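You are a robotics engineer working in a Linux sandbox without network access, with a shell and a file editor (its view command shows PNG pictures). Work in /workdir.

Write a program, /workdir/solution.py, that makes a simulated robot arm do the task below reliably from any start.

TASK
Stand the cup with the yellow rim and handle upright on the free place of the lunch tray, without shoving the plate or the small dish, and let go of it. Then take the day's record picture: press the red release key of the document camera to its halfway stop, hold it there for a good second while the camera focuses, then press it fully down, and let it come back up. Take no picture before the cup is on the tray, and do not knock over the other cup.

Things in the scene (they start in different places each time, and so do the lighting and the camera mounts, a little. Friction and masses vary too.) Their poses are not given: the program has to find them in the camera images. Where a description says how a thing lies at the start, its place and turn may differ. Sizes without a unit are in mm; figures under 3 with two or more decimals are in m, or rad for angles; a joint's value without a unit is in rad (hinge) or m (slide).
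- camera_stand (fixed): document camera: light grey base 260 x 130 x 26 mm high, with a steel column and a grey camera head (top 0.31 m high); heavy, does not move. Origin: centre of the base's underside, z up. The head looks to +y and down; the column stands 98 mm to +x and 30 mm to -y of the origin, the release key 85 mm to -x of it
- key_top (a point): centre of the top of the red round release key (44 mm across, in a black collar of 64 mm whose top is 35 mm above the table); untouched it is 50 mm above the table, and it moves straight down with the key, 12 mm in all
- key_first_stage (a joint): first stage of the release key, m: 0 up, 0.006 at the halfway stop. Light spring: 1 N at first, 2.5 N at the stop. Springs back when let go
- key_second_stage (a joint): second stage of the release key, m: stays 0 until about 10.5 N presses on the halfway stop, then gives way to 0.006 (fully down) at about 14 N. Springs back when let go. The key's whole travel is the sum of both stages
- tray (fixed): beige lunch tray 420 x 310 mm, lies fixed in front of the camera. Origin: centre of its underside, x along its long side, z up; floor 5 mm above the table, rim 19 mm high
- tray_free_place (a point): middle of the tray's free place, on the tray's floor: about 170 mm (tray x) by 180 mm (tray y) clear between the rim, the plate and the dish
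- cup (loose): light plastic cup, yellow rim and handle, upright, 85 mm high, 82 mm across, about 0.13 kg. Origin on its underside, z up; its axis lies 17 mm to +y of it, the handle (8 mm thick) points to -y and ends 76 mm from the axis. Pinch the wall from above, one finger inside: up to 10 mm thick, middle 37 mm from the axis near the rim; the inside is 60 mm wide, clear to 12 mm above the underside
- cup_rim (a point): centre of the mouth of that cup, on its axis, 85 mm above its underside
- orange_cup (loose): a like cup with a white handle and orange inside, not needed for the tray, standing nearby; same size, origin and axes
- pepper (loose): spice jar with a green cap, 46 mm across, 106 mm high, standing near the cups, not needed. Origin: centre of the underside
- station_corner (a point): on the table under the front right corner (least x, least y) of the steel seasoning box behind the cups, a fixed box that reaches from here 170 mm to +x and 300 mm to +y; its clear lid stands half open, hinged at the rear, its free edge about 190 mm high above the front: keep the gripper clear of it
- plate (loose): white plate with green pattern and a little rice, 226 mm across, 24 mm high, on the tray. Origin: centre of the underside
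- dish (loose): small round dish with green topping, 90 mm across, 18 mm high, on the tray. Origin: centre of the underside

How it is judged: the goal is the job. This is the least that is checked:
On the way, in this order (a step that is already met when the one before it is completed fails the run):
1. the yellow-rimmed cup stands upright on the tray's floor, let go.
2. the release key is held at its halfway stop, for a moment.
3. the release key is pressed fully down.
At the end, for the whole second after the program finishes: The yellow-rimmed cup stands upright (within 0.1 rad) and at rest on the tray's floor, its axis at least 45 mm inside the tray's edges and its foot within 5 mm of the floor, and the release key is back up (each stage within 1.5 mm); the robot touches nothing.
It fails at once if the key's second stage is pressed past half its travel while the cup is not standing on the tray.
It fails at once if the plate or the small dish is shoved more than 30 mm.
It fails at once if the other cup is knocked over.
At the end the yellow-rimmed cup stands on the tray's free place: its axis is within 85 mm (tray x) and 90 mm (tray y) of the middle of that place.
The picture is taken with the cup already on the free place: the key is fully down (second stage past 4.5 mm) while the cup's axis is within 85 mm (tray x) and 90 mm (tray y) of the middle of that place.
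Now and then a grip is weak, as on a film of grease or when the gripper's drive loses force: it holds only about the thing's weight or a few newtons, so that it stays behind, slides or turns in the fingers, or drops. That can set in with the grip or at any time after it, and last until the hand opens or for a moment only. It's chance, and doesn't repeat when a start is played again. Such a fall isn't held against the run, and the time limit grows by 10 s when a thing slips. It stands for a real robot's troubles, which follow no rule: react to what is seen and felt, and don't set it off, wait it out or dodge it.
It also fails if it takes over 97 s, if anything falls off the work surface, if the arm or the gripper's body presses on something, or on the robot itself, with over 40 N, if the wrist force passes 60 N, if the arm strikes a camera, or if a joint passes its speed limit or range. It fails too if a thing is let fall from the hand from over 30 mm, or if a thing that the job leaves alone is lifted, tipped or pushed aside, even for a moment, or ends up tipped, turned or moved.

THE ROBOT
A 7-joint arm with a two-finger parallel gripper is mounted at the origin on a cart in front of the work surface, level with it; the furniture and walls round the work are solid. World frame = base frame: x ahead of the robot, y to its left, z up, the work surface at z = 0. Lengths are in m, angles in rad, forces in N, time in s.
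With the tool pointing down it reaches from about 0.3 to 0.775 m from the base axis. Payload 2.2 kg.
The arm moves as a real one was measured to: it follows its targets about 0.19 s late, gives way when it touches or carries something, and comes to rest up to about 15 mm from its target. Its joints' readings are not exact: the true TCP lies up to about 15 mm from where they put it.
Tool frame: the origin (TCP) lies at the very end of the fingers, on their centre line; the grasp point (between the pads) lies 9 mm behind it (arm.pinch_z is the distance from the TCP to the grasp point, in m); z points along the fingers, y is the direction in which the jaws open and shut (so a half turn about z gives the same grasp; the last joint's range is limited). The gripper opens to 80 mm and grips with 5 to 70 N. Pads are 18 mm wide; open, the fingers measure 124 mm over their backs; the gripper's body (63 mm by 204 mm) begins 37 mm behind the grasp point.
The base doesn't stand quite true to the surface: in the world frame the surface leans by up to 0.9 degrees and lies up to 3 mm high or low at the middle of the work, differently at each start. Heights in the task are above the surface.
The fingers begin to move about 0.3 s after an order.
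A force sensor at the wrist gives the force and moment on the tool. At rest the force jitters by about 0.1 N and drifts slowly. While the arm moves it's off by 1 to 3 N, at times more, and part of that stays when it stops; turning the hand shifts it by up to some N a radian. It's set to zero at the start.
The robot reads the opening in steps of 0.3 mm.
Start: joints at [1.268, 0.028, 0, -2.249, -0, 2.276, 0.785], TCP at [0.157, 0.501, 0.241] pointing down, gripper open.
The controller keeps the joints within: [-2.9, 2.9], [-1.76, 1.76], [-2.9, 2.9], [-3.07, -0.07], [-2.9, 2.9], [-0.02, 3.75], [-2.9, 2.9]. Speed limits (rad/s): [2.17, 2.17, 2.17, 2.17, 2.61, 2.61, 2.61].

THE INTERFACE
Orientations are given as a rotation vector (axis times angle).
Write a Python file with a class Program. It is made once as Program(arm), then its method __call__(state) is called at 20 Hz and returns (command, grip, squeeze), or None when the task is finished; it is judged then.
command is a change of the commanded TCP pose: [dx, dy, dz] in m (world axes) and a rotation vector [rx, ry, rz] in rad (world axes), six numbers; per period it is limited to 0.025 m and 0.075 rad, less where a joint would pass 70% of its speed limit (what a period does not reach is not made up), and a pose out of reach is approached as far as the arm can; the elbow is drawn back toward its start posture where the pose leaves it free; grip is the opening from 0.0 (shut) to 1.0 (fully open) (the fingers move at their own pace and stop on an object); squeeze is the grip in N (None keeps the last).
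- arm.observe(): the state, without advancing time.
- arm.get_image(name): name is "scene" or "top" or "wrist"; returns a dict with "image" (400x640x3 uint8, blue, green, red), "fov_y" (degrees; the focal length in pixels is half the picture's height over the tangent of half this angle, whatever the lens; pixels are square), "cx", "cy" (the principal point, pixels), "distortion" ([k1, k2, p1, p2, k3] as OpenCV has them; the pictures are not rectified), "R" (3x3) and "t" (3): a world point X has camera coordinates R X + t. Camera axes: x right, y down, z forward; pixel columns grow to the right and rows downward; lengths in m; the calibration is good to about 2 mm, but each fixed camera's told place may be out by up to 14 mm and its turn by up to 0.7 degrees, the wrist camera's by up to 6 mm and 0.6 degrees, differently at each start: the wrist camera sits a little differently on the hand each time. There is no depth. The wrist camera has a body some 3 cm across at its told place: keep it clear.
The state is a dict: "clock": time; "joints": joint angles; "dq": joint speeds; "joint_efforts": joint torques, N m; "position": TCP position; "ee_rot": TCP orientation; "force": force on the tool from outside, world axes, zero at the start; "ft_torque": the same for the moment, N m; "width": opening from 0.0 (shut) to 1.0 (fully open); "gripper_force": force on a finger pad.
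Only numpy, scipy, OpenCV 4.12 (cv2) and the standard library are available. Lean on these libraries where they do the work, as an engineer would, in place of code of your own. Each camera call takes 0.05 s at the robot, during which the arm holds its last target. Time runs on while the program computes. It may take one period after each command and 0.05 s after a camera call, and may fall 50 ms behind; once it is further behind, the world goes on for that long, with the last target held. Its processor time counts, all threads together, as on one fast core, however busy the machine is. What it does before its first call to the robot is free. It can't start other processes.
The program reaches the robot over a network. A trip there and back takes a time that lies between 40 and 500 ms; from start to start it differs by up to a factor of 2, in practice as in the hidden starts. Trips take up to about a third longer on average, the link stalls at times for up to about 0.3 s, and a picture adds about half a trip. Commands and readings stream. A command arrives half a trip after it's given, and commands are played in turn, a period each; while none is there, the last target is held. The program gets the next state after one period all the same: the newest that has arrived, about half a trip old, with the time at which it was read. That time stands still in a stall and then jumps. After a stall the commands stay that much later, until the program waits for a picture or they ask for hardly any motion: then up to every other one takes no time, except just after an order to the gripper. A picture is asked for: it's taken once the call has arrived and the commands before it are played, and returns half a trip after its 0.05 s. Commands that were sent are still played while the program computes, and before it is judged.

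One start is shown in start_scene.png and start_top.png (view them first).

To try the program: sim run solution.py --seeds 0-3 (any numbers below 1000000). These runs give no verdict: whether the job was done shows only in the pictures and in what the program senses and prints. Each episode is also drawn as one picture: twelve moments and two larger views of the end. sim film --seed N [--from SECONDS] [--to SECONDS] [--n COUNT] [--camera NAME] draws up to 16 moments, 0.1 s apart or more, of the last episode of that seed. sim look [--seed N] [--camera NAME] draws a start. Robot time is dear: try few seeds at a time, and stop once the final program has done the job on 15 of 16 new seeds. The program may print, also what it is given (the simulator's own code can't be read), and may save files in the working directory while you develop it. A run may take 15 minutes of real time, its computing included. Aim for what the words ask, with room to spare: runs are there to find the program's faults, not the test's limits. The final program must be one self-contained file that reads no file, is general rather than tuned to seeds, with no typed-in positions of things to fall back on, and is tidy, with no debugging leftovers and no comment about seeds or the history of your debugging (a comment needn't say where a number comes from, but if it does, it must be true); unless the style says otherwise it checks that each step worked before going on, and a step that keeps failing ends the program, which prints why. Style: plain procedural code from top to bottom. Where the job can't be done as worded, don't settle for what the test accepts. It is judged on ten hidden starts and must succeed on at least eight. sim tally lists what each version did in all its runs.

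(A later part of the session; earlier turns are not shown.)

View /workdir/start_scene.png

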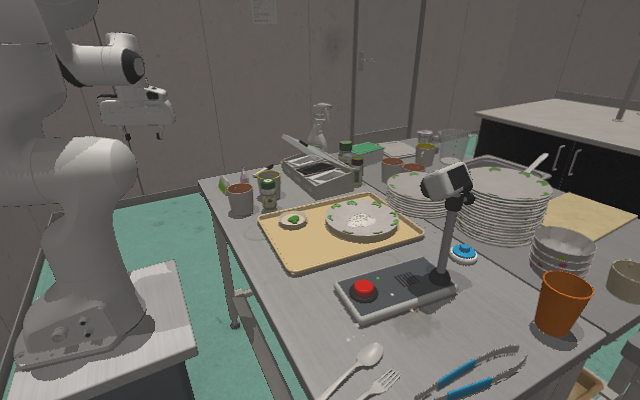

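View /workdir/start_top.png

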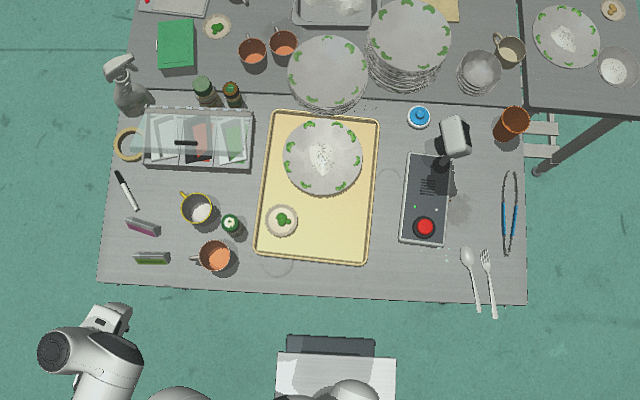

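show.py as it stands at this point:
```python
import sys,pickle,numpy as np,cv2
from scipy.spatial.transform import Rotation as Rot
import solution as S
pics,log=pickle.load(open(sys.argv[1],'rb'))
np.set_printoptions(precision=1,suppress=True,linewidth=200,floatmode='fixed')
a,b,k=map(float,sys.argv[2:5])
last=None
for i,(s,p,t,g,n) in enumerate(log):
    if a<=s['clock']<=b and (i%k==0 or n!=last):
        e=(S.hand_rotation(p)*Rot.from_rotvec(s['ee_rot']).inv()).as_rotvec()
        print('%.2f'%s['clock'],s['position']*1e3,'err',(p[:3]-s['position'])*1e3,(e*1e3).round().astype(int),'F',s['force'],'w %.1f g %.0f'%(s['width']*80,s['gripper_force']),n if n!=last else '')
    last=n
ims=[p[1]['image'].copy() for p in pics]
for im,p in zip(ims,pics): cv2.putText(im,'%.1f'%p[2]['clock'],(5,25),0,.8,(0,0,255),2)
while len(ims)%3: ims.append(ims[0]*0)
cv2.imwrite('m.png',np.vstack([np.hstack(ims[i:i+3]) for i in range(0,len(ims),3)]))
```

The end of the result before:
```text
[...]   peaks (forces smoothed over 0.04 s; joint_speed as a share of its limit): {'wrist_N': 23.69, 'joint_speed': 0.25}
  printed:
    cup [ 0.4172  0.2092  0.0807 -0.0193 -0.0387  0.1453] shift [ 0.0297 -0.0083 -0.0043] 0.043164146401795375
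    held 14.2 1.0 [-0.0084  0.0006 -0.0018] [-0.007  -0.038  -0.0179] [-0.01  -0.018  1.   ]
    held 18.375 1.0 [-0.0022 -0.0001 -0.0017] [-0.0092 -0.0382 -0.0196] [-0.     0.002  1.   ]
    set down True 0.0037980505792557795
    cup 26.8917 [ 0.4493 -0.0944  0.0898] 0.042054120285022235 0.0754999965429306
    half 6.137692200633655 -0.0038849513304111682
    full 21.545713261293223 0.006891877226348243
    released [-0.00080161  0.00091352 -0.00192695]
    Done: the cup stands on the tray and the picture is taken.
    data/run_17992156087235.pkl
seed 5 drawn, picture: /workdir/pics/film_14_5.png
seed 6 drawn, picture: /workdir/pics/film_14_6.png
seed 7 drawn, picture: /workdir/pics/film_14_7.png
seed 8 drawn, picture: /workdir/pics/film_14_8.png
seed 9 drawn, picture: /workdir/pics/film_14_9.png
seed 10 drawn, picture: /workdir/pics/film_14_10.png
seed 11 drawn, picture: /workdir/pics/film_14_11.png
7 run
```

```bash
cd /workdir; python3 show.py data/run_17992156045690.pkl 10.8 14.5 2; python3 -c "
import cv2,numpy as np
ims=[cv2.imread(f)[675:,600:] for f in ['pics/film_7_3.png']+[f'pics/film_14_{i}.png' for i in range(5,12)]+['pics/film_6_2.png']]
cv2.imwrite('m2.png',np.vstack([np.hstack(ims[i:i+3]) for i in (0,3,6)]))"
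```

View /workdir/m2.png

View /workdir/m.png

```text
10.82 [427.7 347.7  68.7] err [ 0.7 -0.3 -2.9] [-6 -5  3] F [-0.2 -0.3  0.2] w 36.7 g 0 
10.93 [427.7 347.7  68.7] err [ 0.7 -0.3 -2.9] [-7 -5  3] F [-0.5  0.1  0.3] w 27.7 g 0 
11.00 [427.7 347.7  68.7] err [ 0.8 -0.3 -2.9] [-7 -6  3] F [-0.5  0.2  0.2] w 20.4 g 0 
11.12 [427.8 347.8  68.8] err [ 0.6 -0.4 -2.9] [-8 -6  4] F [ 0.2 -0.0  0.1] w 7.8 g 0 
11.21 [427.8 347.7  68.5] err [ 0.6 -0.3 -2.6] [-8 -5  4] F [-0.3 -0.2  1.2] w 4.5 g 40 
11.32 [427.9 347.7  68.4] err [ 0.5 -0.3 -2.1] [-9 -5  4] F [-0.3 -0.3  0.5] w 4.5 g 40 move_cup/move
11.42 [427.8 348.0  68.5] err [ 0.6 -0.6  0.2] [-10  -5   4] F [-0.4  0.1  0.3] w 5.0 g 5 
11.50 [427.6 348.3  68.5] err [ 0.8 -0.8  4.4] [-10  -5   3] F [-0.2 -0.2  0.4] w 5.0 g 5 
11.56 [427.6 348.3  68.5] err [ 0.8 -0.9 10.5] [-10  -5   3] F [-0.1 -0.1  0.0] w 5.0 g 5 
11.72 [427.7 348.2  68.5] err [ 0.7 -0.8 17.5] [-10  -6   4] F [-0.1 -0.0 -0.1] w 5.0 g 5 
11.81 [427.7 348.2  68.5] err [ 0.7 -0.8 22.7] [-11  -6   4] F [-0.1 -0.1 -0.1] w 5.0 g 5 
11.90 [427.7 348.2  68.5] err [ 0.8 -0.8 25.9] [-11  -6   4] F [-0.1 -0.0 -0.3] w 5.0 g 5 
12.03 [427.7 348.3  68.6] err [ 0.7 -0.9 27.2] [-11  -6   4] F [-0.1 -0.1 -0.3] w 5.0 g 5 
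12.04 [427.7 348.3  68.7] err [ 0.7 -0.9 27.1] [-11  -6   4] F [ 0.0  0.0 -0.6] w 5.0 g 5 move_cup/look_at_held_cup/look/hold
12.09 [428.0 348.6  69.4] err [ 0.4 -1.1 26.4] [-12  -5   4] F [-0.2 -0.1 -0.5] w 5.0 g 5 
12.20 [429.2 349.8  73.2] err [-0.8 -2.4 22.7] [-16   1   3] F [-0.2 -0.7 -0.4] w 4.8 g 5 
12.31 [431.2 351.5  79.2] err [-2.8 -4.1 16.7] [-22   9   2] F [-0.6 -0.6 -0.5] w 4.8 g 5 
12.43 [432.3 352.4  85.5] err [-3.9 -5.0 10.3] [-25  13   0] F [-0.4 -0.3  0.6] w 4.5 g 5 set_grip/hold
12.96 [432.9 352.4  92.5] err [-4.5 -5.0  3.3] [-23  15  -6] F [ 0.1 -0.0  0.1] w 0.5 g 0 
13.13 [432.9 352.4  92.5] err [-4.5 -4.9  3.3] [-23  15  -7] F [-0.1  0.0  0.1] w 0.5 g 0 
13.22 [432.9 352.4  92.5] err [-4.5 -4.9  3.3] [-23  15  -7] F [-0.2 -0.3  0.3] w 0.5 g 0 
13.29 [432.9 352.4  92.5] err [-4.5 -4.9  3.3] [-23  15  -7] F [-0.2  0.1  0.1] w 0.5 g 0 
13.46 [432.9 352.4  92.5] err [-4.5 -4.9  3.3] [-23  15  -7] F [ 0.0 -0.2  0.1] w 0.5 g 0 
13.54 [432.9 352.3  92.5] err [-4.5 -4.9  3.3] [-23  15  -7] F [ 0.1 -0.3  0.2] w 0.5 g 0 
13.64 [432.9 352.3  92.5] err [-4.5 -4.9  3.3] [-23  15  -7] F [ 0.0 -0.1  0.3] w 4.5 g 0 
13.76 [433.0 352.2  92.5] err [-4.6 -4.8  3.4] [-23  15  -7] F [-0.2 -0.2  0.2] w 15.3 g 0 
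13.82 [433.0 352.2  92.5] err [-4.6 -4.8  3.4] [-22  15  -7] F [-0.1 -0.3  0.3] w 21.1 g 0 
13.96 [433.1 352.1  92.5] err [-4.6 -4.7  3.4] [-22  15  -7] F [-0.2 -0.1  0.1] w 34.9 g 0 
14.04 [433.1 352.1  92.5] err [-4.7 -4.7  3.4] [-22  16  -7] F [-0.1 -0.3  0.1] w 39.2 g 0 
14.16 [433.1 352.0  92.5] err [-4.7 -4.6  3.4] [-22  16  -7] F [-0.1 -0.4  0.2] w 40.0 g 0 
14.20 [433.1 352.0  92.5] err [-4.7 -4.6  3.4] [-22  16  -7] F [-0.2 -0.2  0.3] w 40.0 g 0 
14.30 [433.2 352.0  92.5] err [-4.7 -4.6  4.9] [-22  16  -7] F [ 0.0 -0.0  0.1] w 40.0 g 0 find_cup_again/locate_cup/rise/move
14.35 [433.2 352.0  92.5] err [-4.8 -4.6  7.9] [-22  16  -7] F [-0.1 -0.2  0.0] w 40.0 g 0 
14.45 [433.2 351.9  92.5] err [-4.8 -4.5 18.6] [-22  16  -7] F [-0.2 -0.1  0.2] w 40.0 g 0
```

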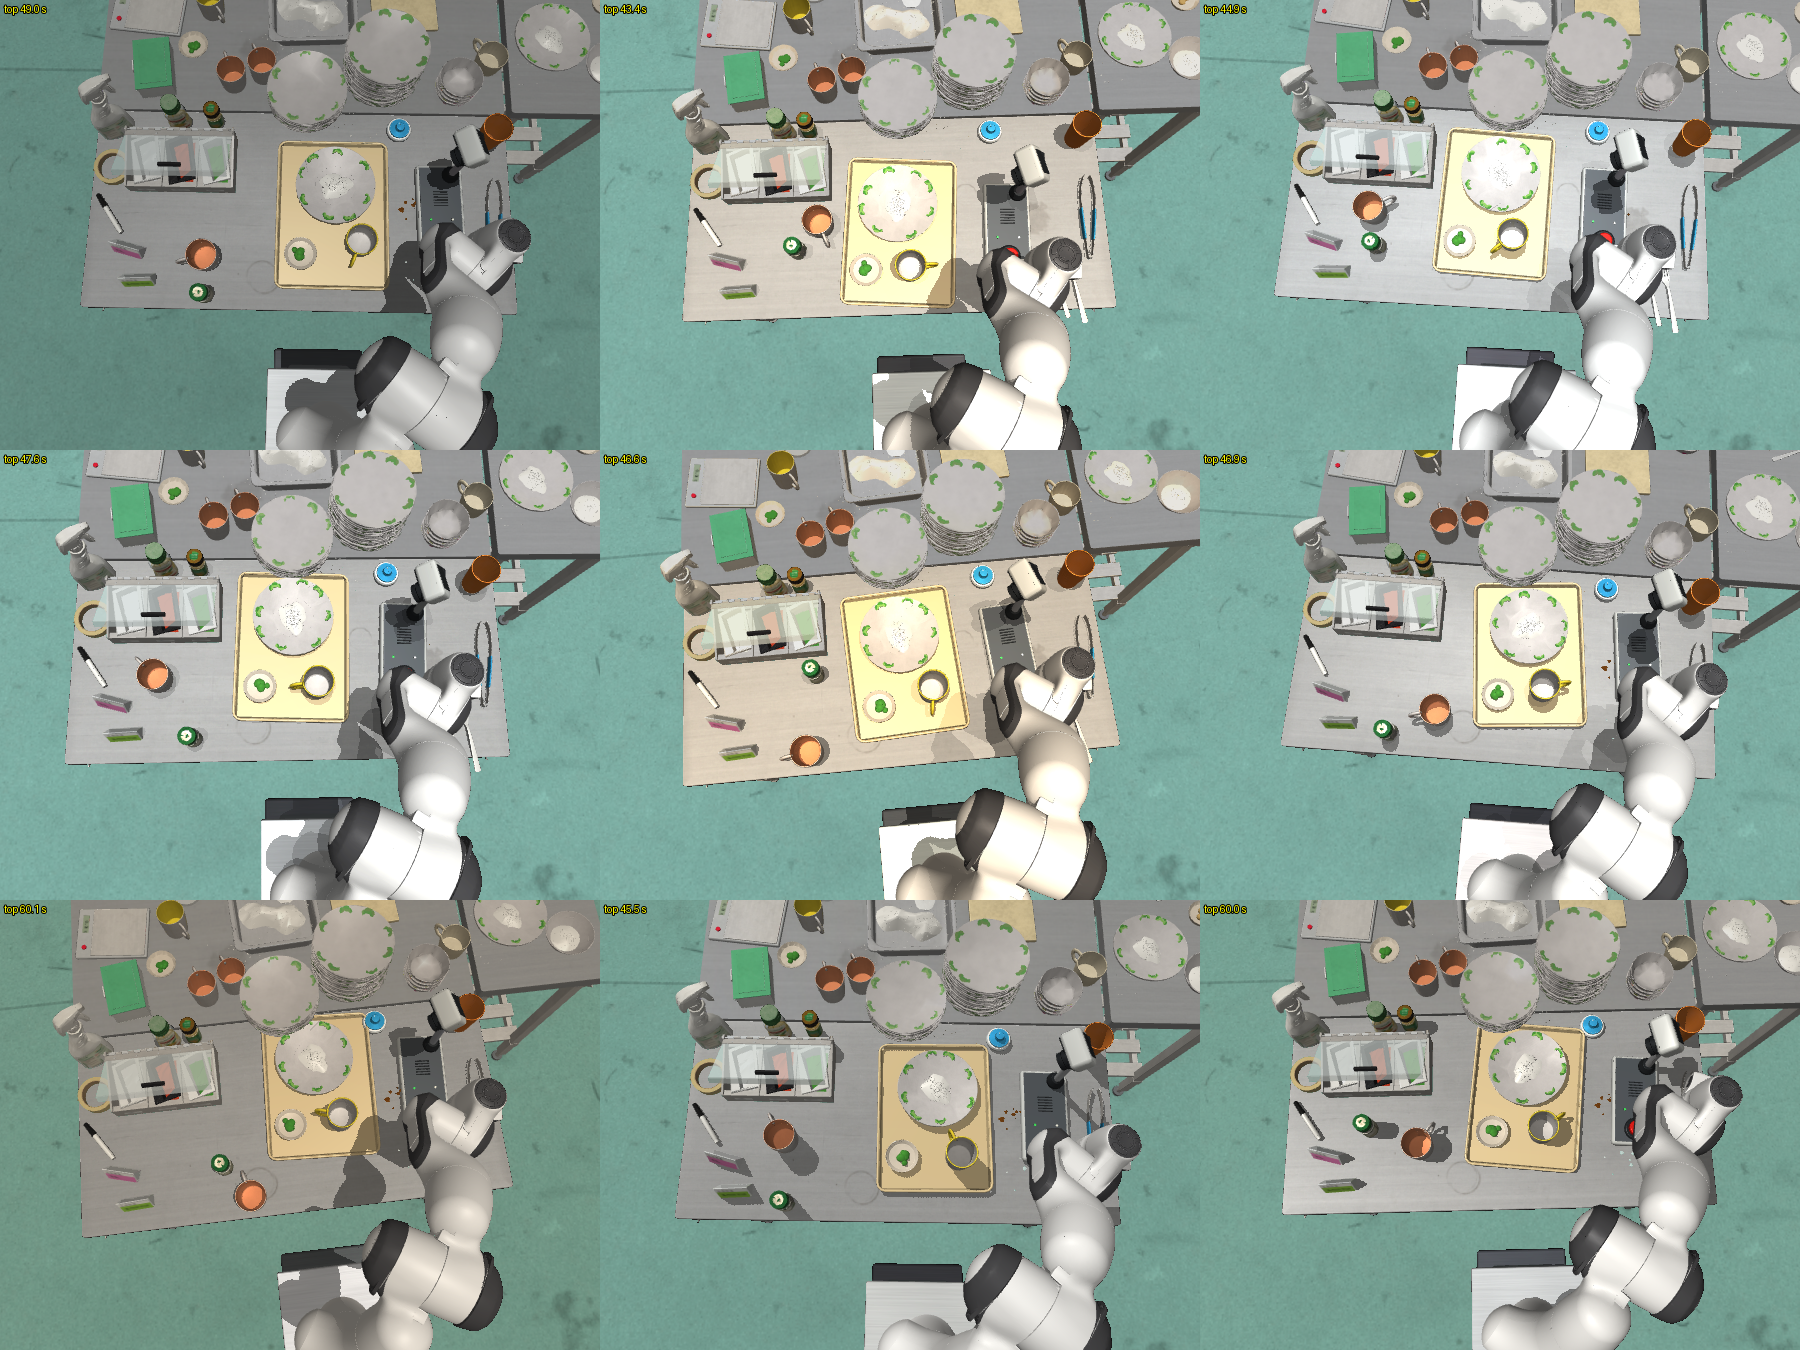

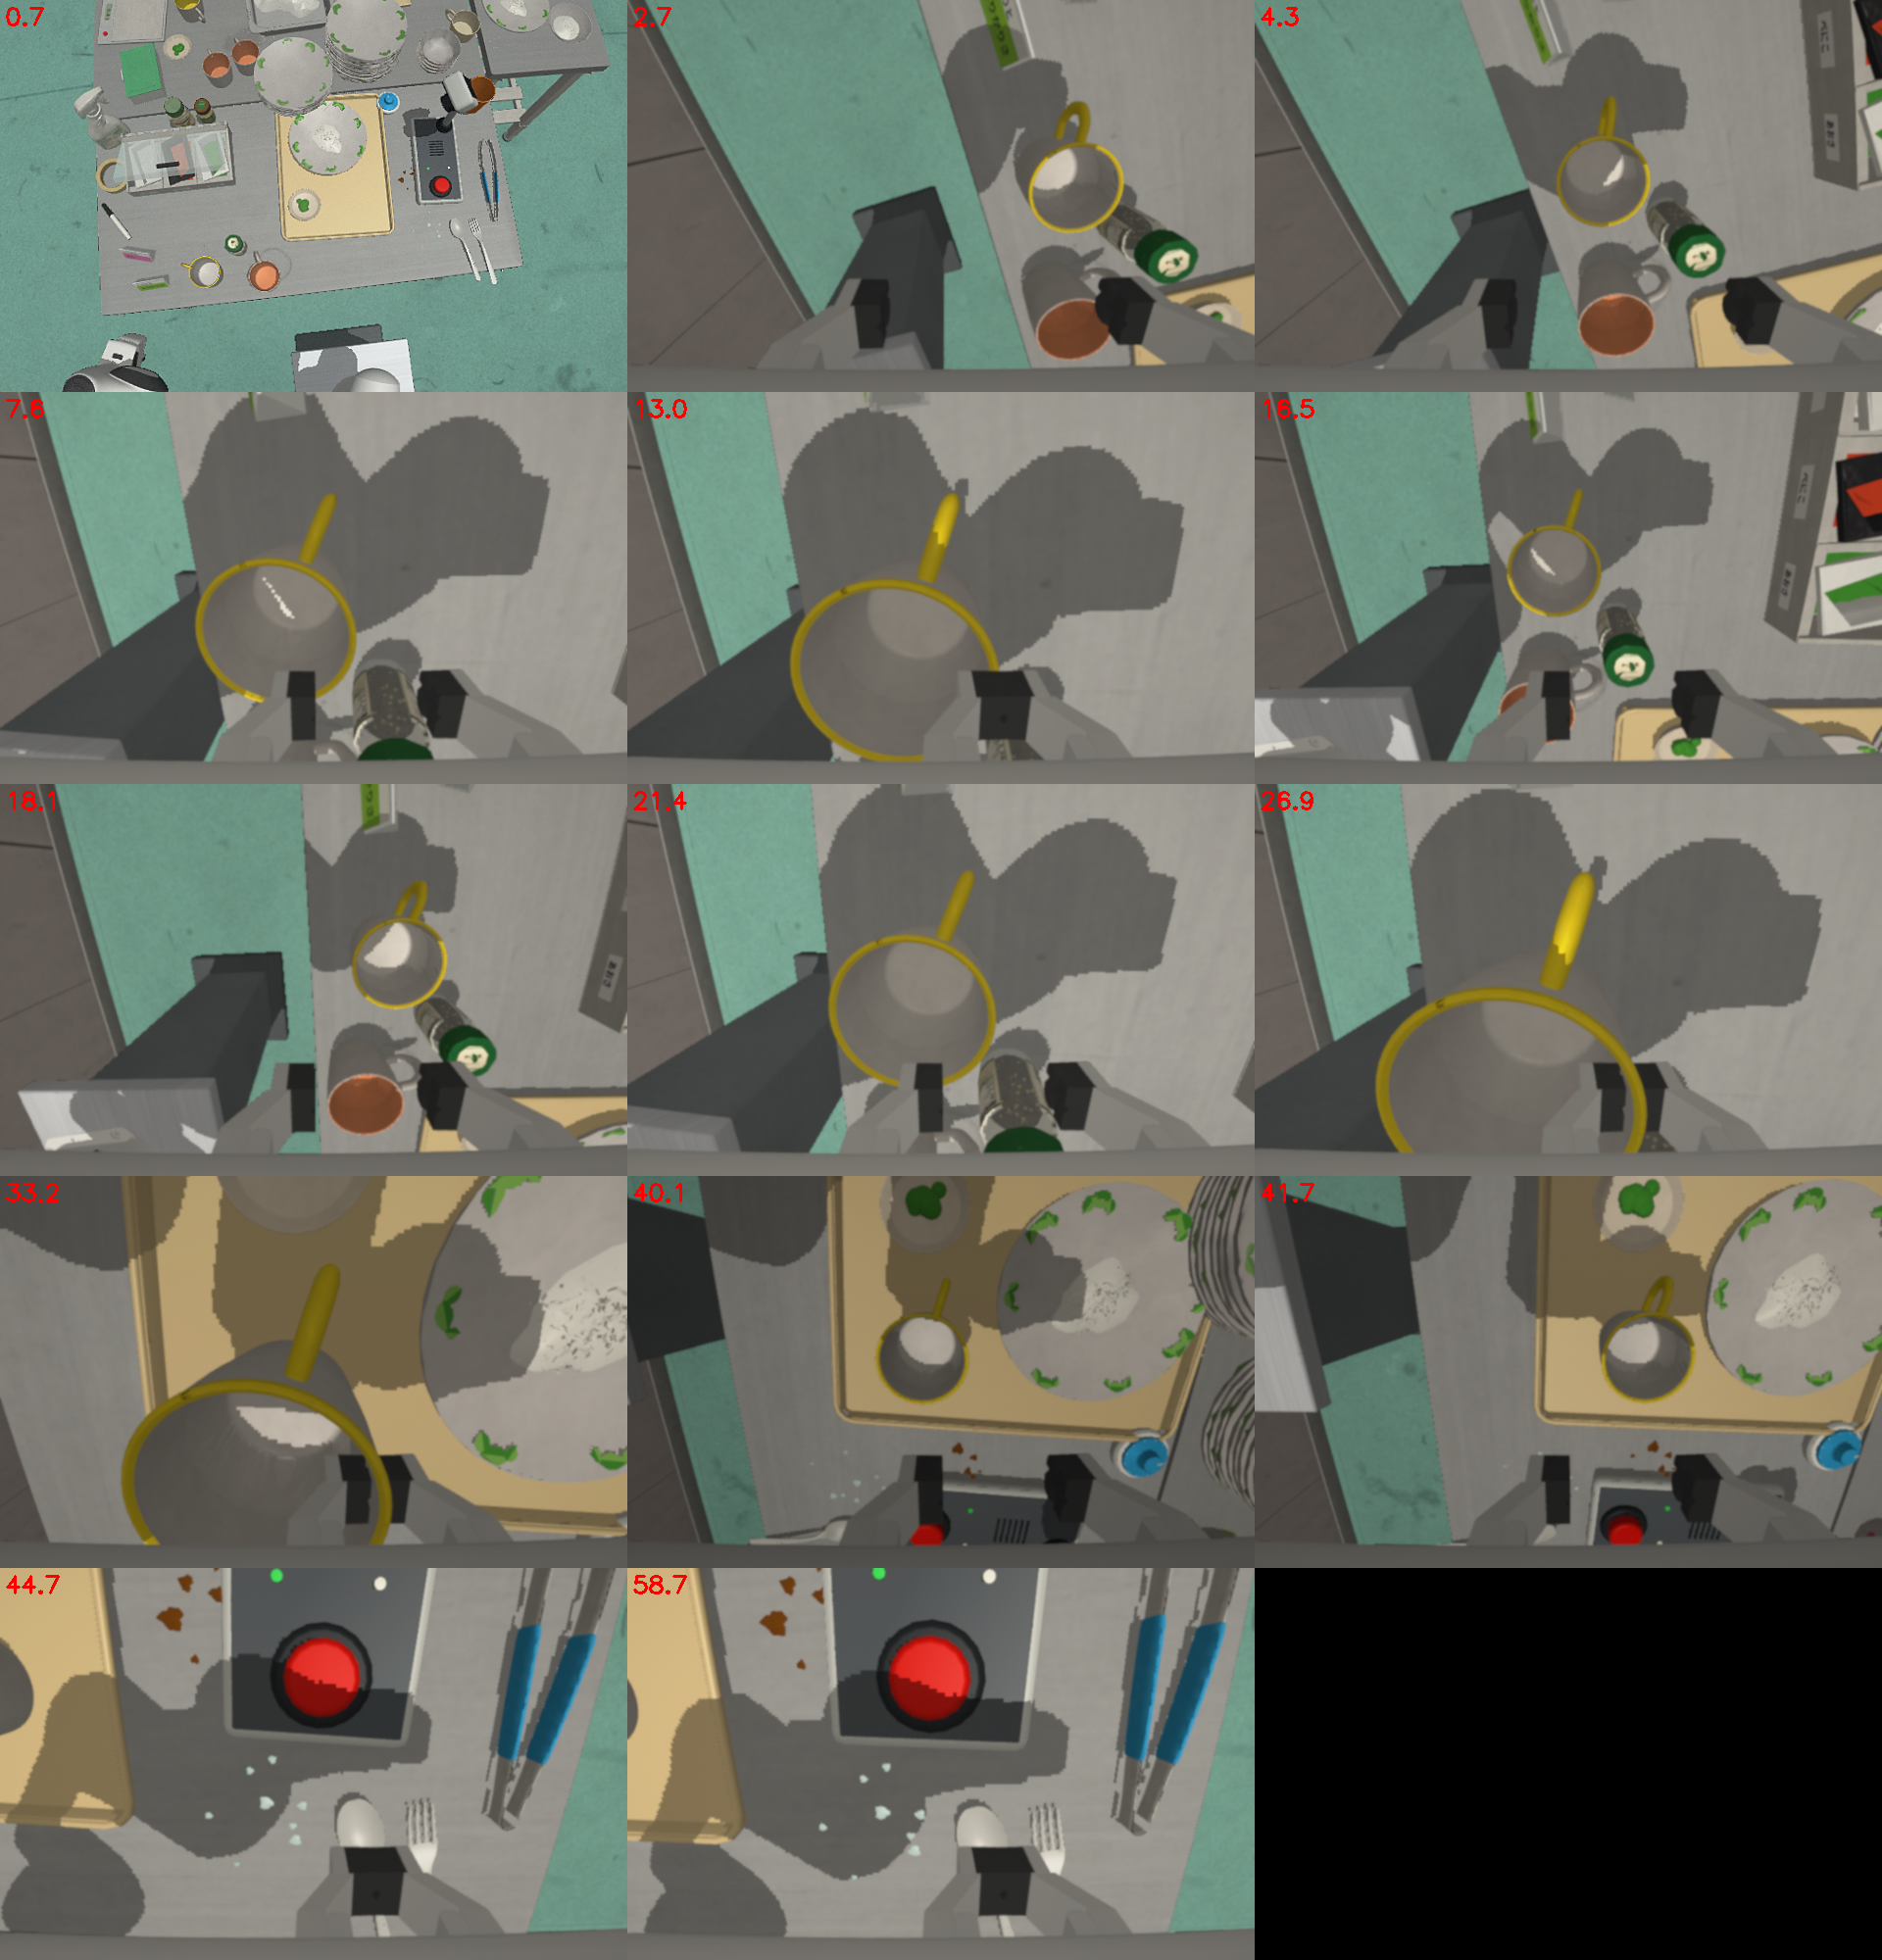

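```bash
cd /workdir; for s in $(seq 30 119); do f=$(sim look --seed $s --camera top | awk '{print $2}'); mv $f looks/top_$s.png; done
cat > t_margin.py <<'E'
import pickle,glob,cv2,numpy as np,solution as S,collections
pics,log=pickle.load(open(glob.glob('data/probe*')[0],'rb'));T=dict(pics[0][1])
sc=collections.defaultdict(list); bp=S.best_place
def spy(score,allowed,least,name):
    p=bp(score,allowed,-9,name); s=np.where(allowed,score,-9)
    sc[name].append((s.max(),np.where(S.distance_from(p)>.07,s,-9).max(),least,i)); return p
S.best_place=spy; st=[]
for i in range(120):
    T['image']=cv2.imread(f'looks/top_{i}.png')
    try: L=S.find_layout(T)
    except S.Failure as e: print(i,e); continue
    h=cv2.cvtColor(T['image'],cv2.COLOR_BGR2HSV); v=S.plan_view(T,h,.01); m=(L.room>-.006)
    m&=L.footing>.01
    st.append((i,*np.percentile(v[m][:,0],[50,99]),*np.percentile(v[m][:,1],[50,99]),L.room.max(),len(L.obstacles)-26))
for n,a in sc.items():
    a=np.array(a); print(n,'least',a[0,2],'min',a[:,0].min().round(2),a[a[:,0].argmin(),3],'max runner-up',a[:,1].max().round(2),'min lead',(a[:,0]-a[:,1]).min().round(2),a[(a[:,0]-a[:,1]).argmin(),3])
st=np.array(st);np.set_printoptions(precision=3,suppress=True);print(st[np.argsort(-st[:,4])[:8]]);print(st.min(0),st.max(0),np.sort(st[:,-1])[:20])
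for f in sorted(glob.glob('data/run*')):
    pics,log=pickle.load(open(f,'rb')); o=[]
    for n,p,s in pics[1:-2]:
        h=cv2.cvtColor(p['image'],cv2.COLOR_BGR2HSV); m=cv2.erode(S.colour_mask(p,(22,33,100,50)),np.ones((3,3)))>0
        y=cv2.erode(S.colour_mask(p,S.YELLOW),np.ones((3,3)))>0
        o.append(tuple(np.percentile(h[y][:,1],[5,50]).astype(int).tolist())+(int(np.median(h[y][:,0])),))
    print(o[:2],o[-2:])
E
python3 t_margin.py
```

```bash
cd /workdir; cat > t_clear.py <<'E'
import sys,pickle,glob,cv2,numpy as np,solution as S
from scipy.spatial.transform import Rotation as Rot
for f in sys.argv[1:]:
    pics,log=pickle.load(open(f,'rb')); L=S.find_layout(pics[0][1])
    cup=S.search_cup([S.yellow_rays(pics[i][1],np.r_[L.cup,.085]) for i in (1,2)]); sh=cup[:3]-np.r_[L.cup,.085]
    ob=L.obstacles+np.r_[sh[:2],0,sh[2]]; ob[0,2]=.041
    cup=np.r_[cup[:3],0,0,np.arctan2(*S.cup_axes(cup)[1::-1,0])]
    best={}; inh=None; low=1
    for s,p,t,g,n in log:
        R=Rot.from_rotvec(s['ee_rot']); pts=s['position']+R.apply(S.HAND_POSTS[:,[0,1,3]]); parts={'hand':np.c_[pts[:,:2],S.HAND_POSTS[:,2],pts[:,2]]}
        if g==0 and .02<s['width']<.1 and 'move_cup' in n:
            if inh is None: inh=S.carried(cup,R.inv(),-R.inv().apply(s['position']))
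            c=S.carried(inh,R,s['position']); parts['cup']=S.cup_posts(c); ft=S.cup_foot(c)-sh
            if 'set_down' not in n and -.0<L.room[S.cells(ft[:2])]<.03: low=min(low,ft[2])
        for k,P in parts.items():
            gap=np.maximum(S.side_gaps(P,ob),P[:,None,3]-ob[:,3]).min(0)
            for nm,sl in (('orange',[0]),('pepper',[1]),('stand',[2]),('box',slice(3,26)),('card',slice(26,None))):
                best[k+'-'+nm]=min(best.get(k+'-'+nm,1),gap[sl].min())
    print(f[-10:],{k:round(v*1e3) for k,v in best.items() if v<.04},'foot over tray rim',round(low*1e3))
    if pics[-1][0]=='top':
        T=pics[-1][1]; o=[]
        for col,z,c in ((S.ORANGE,.085,L.obstacles[0,:2]),(S.GREEN,.106,L.obstacles[1,:2]),(S.GREEN,.023,S.find_tray(pics[0][1])[2]),(S.GREEN,.029,S.find_tray(pics[0][1])[1])):
            m=S.distance_from(c)<(.055 if z!=.029 else .125); q=[]
            for P in (pics[0][1],T):
                w=S.plan_view(P,S.colour_mask(P,col),z)*m; q.append((S.PLAN_XY*w[...,None]).sum((0,1))/w.sum())
            o.append(round(np.linalg.norm(q[0]-q[1])*1e3,1))
        print('     moved mm (orange, pepper, dish, plate)',[float(x) for x in o])
E
python3 t_clear.py data/run*
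```

```text
the yellow-rimmed cup least 0.08 min 0.41 42.0 max runner-up 0.22 min lead 0.26 68.0
the plate least -0.2 min 0.02 71.0 max runner-up -0.0 min lead 0.11 95.0
the dish least 0.15 min 0.57 90.0 max runner-up 0.04 min lead 0.57 90.0
the release key least 0.6 min 0.85 71.0 max runner-up 0.14 min lead 0.76 71.0
the orange cup least 0.4 min 0.75 115.0 max runner-up 0.18 min lead 0.73 115.0
the pepper least 0.3 min 0.2 115.0 max runner-up 0.29 min lead 0.1 115.0
the seasoning box least 0.5 min 0.86 59.0 max runner-up 1.15 min lead 0.16 119.0
[[ 72.     22.352  99.82   76.302 168.256   0.092  14.   ]
 [ 99.     32.797  36.569  72.875 108.471   0.088  15.   ]
 [  8.     36.     38.824  62.787 107.846   0.086  13.   ]
 [ 43.     30.93   35.884  69.176 104.964   0.088  11.   ]
 [ 48.     25.     26.406  78.461 103.934   0.088  13.   ]
 [  5.     35.953  38.86   50.148 102.903   0.088  14.   ]
 [ 51.     33.727  77.181  65.342 102.412   0.09   12.   ]
 [ 24.     35.406  72.011  23.796  99.796   0.093  13.   ]]
[ 0.    20.5   22.323 23.796 66.872  0.086  8.   ] [119.     36.795 101.673  91.18  168.256   0.094  18.   ] [ 8.  8.  9.  9.  9.  9.  9.  9.  9.  9.  9. 10. 10. 10. 10. 10. 10. 10.
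 10. 10.]
[(197, 211, 26), (196, 210, 26)] [(203, 213, 26), (193, 212, 26)]
[(157, 185, 24), (152, 185, 24)] [(152, 183, 24), (154, 184, 24)]
[(200, 213, 25), (198, 212, 25)] [(194, 213, 25), (194, 213, 25)]
[(182, 192, 26), (165, 184, 25)] [(184, 199, 26), (168, 195, 25)]
[(194, 209, 26), (193, 208, 26)] [(190, 206, 26), (190, 212, 26)]
[(198, 217, 24), (202, 217, 24)] [(203, 221, 24), (199, 218, 24)]
[(199, 214, 26), (201, 217, 26)] [(196, 217, 26), (198, 216, 26)]
[(197, 212, 26), (199, 211, 25)] [(194, 212, 26), (196, 213, 25)]
[(196, 216, 25), (200, 214, 25)] [(192, 214, 25), (197, 217, 25)]
[(163, 182, 26), (162, 178, 25)] [(163, 180, 25), (145, 181, 25)]
[(199, 216, 25), (199, 215, 25)] [(192, 213, 25), (193, 215, 25)]
[(197, 212, 25), (198, 212, 25)] [(194, 211, 25), (196, 215, 25)]
```

```text
530313.pkl {'hand-orange': 28, 'hand-stand': -32, 'cup-orange': 31, 'cup-pepper': 25} foot over tray rim 45
245360.pkl {'hand-orange': 35, 'hand-pepper': 31, 'hand-stand': -7, 'cup-orange': 28, 'cup-pepper': 31} foot over tray rim 39
246783.pkl {'hand-orange': 36, 'hand-stand': -5, 'hand-card': 38, 'cup-orange': 3, 'cup-card': 33} foot over tray rim 54
249554.pkl {'hand-stand': 1, 'hand-box': 20} foot over tray rim 42
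905809.pkl {'hand-orange': 35, 'hand-stand': 17, 'hand-box': 18, 'cup-orange': 26, 'cup-box': 26} foot over tray rim 41
484816.pkl {'hand-orange': 34, 'hand-stand': 11, 'hand-box': 13, 'cup-orange': 18} foot over tray rim 39
486291.pkl {'hand-pepper': 23, 'hand-stand': 14, 'cup-pepper': 35} foot over tray rim 39
491530.pkl {'hand-pepper': 28, 'hand-stand': 2, 'cup-pepper': 38, 'cup-card': 25} foot over tray rim 41
492828.pkl {'hand-orange': 32, 'hand-stand': 12, 'hand-box': 29, 'cup-orange': 0} foot over tray rim 34
982142.pkl {'hand-orange': 35, 'hand-pepper': 20, 'hand-stand': 12, 'hand-box': 15, 'cup-orange': 17} foot over tray rim 47
045690.pkl {'hand-pepper': 23, 'hand-stand': 5, 'hand-box': 32, 'cup-orange': 38, 'cup-pepper': 16} foot over tray rim 33
087235.pkl {'hand-stand': 16} foot over tray rim 39
```

```bash
cd /workdir; python3 -c "
import cv2,numpy as np,pickle,solution as S
ims=[cv2.resize(cv2.imread(f'looks/top_{i}.png')[70:320,90:490],None,fx=1.6,fy=1.6,interpolation=cv2.INTER_CUBIC) for i in (115,72,71,119,59,42)]
pics,log=pickle.load(open('data/run_17992155492828.pkl','rb'))
ims+=[pics[i][1]['image'] for i in (2,3,4)]
cv2.imwrite('m.png',np.vstack([np.hstack(ims[i:i+3]) for i in (0,3,6)]))"
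```

View /workdir/m.png

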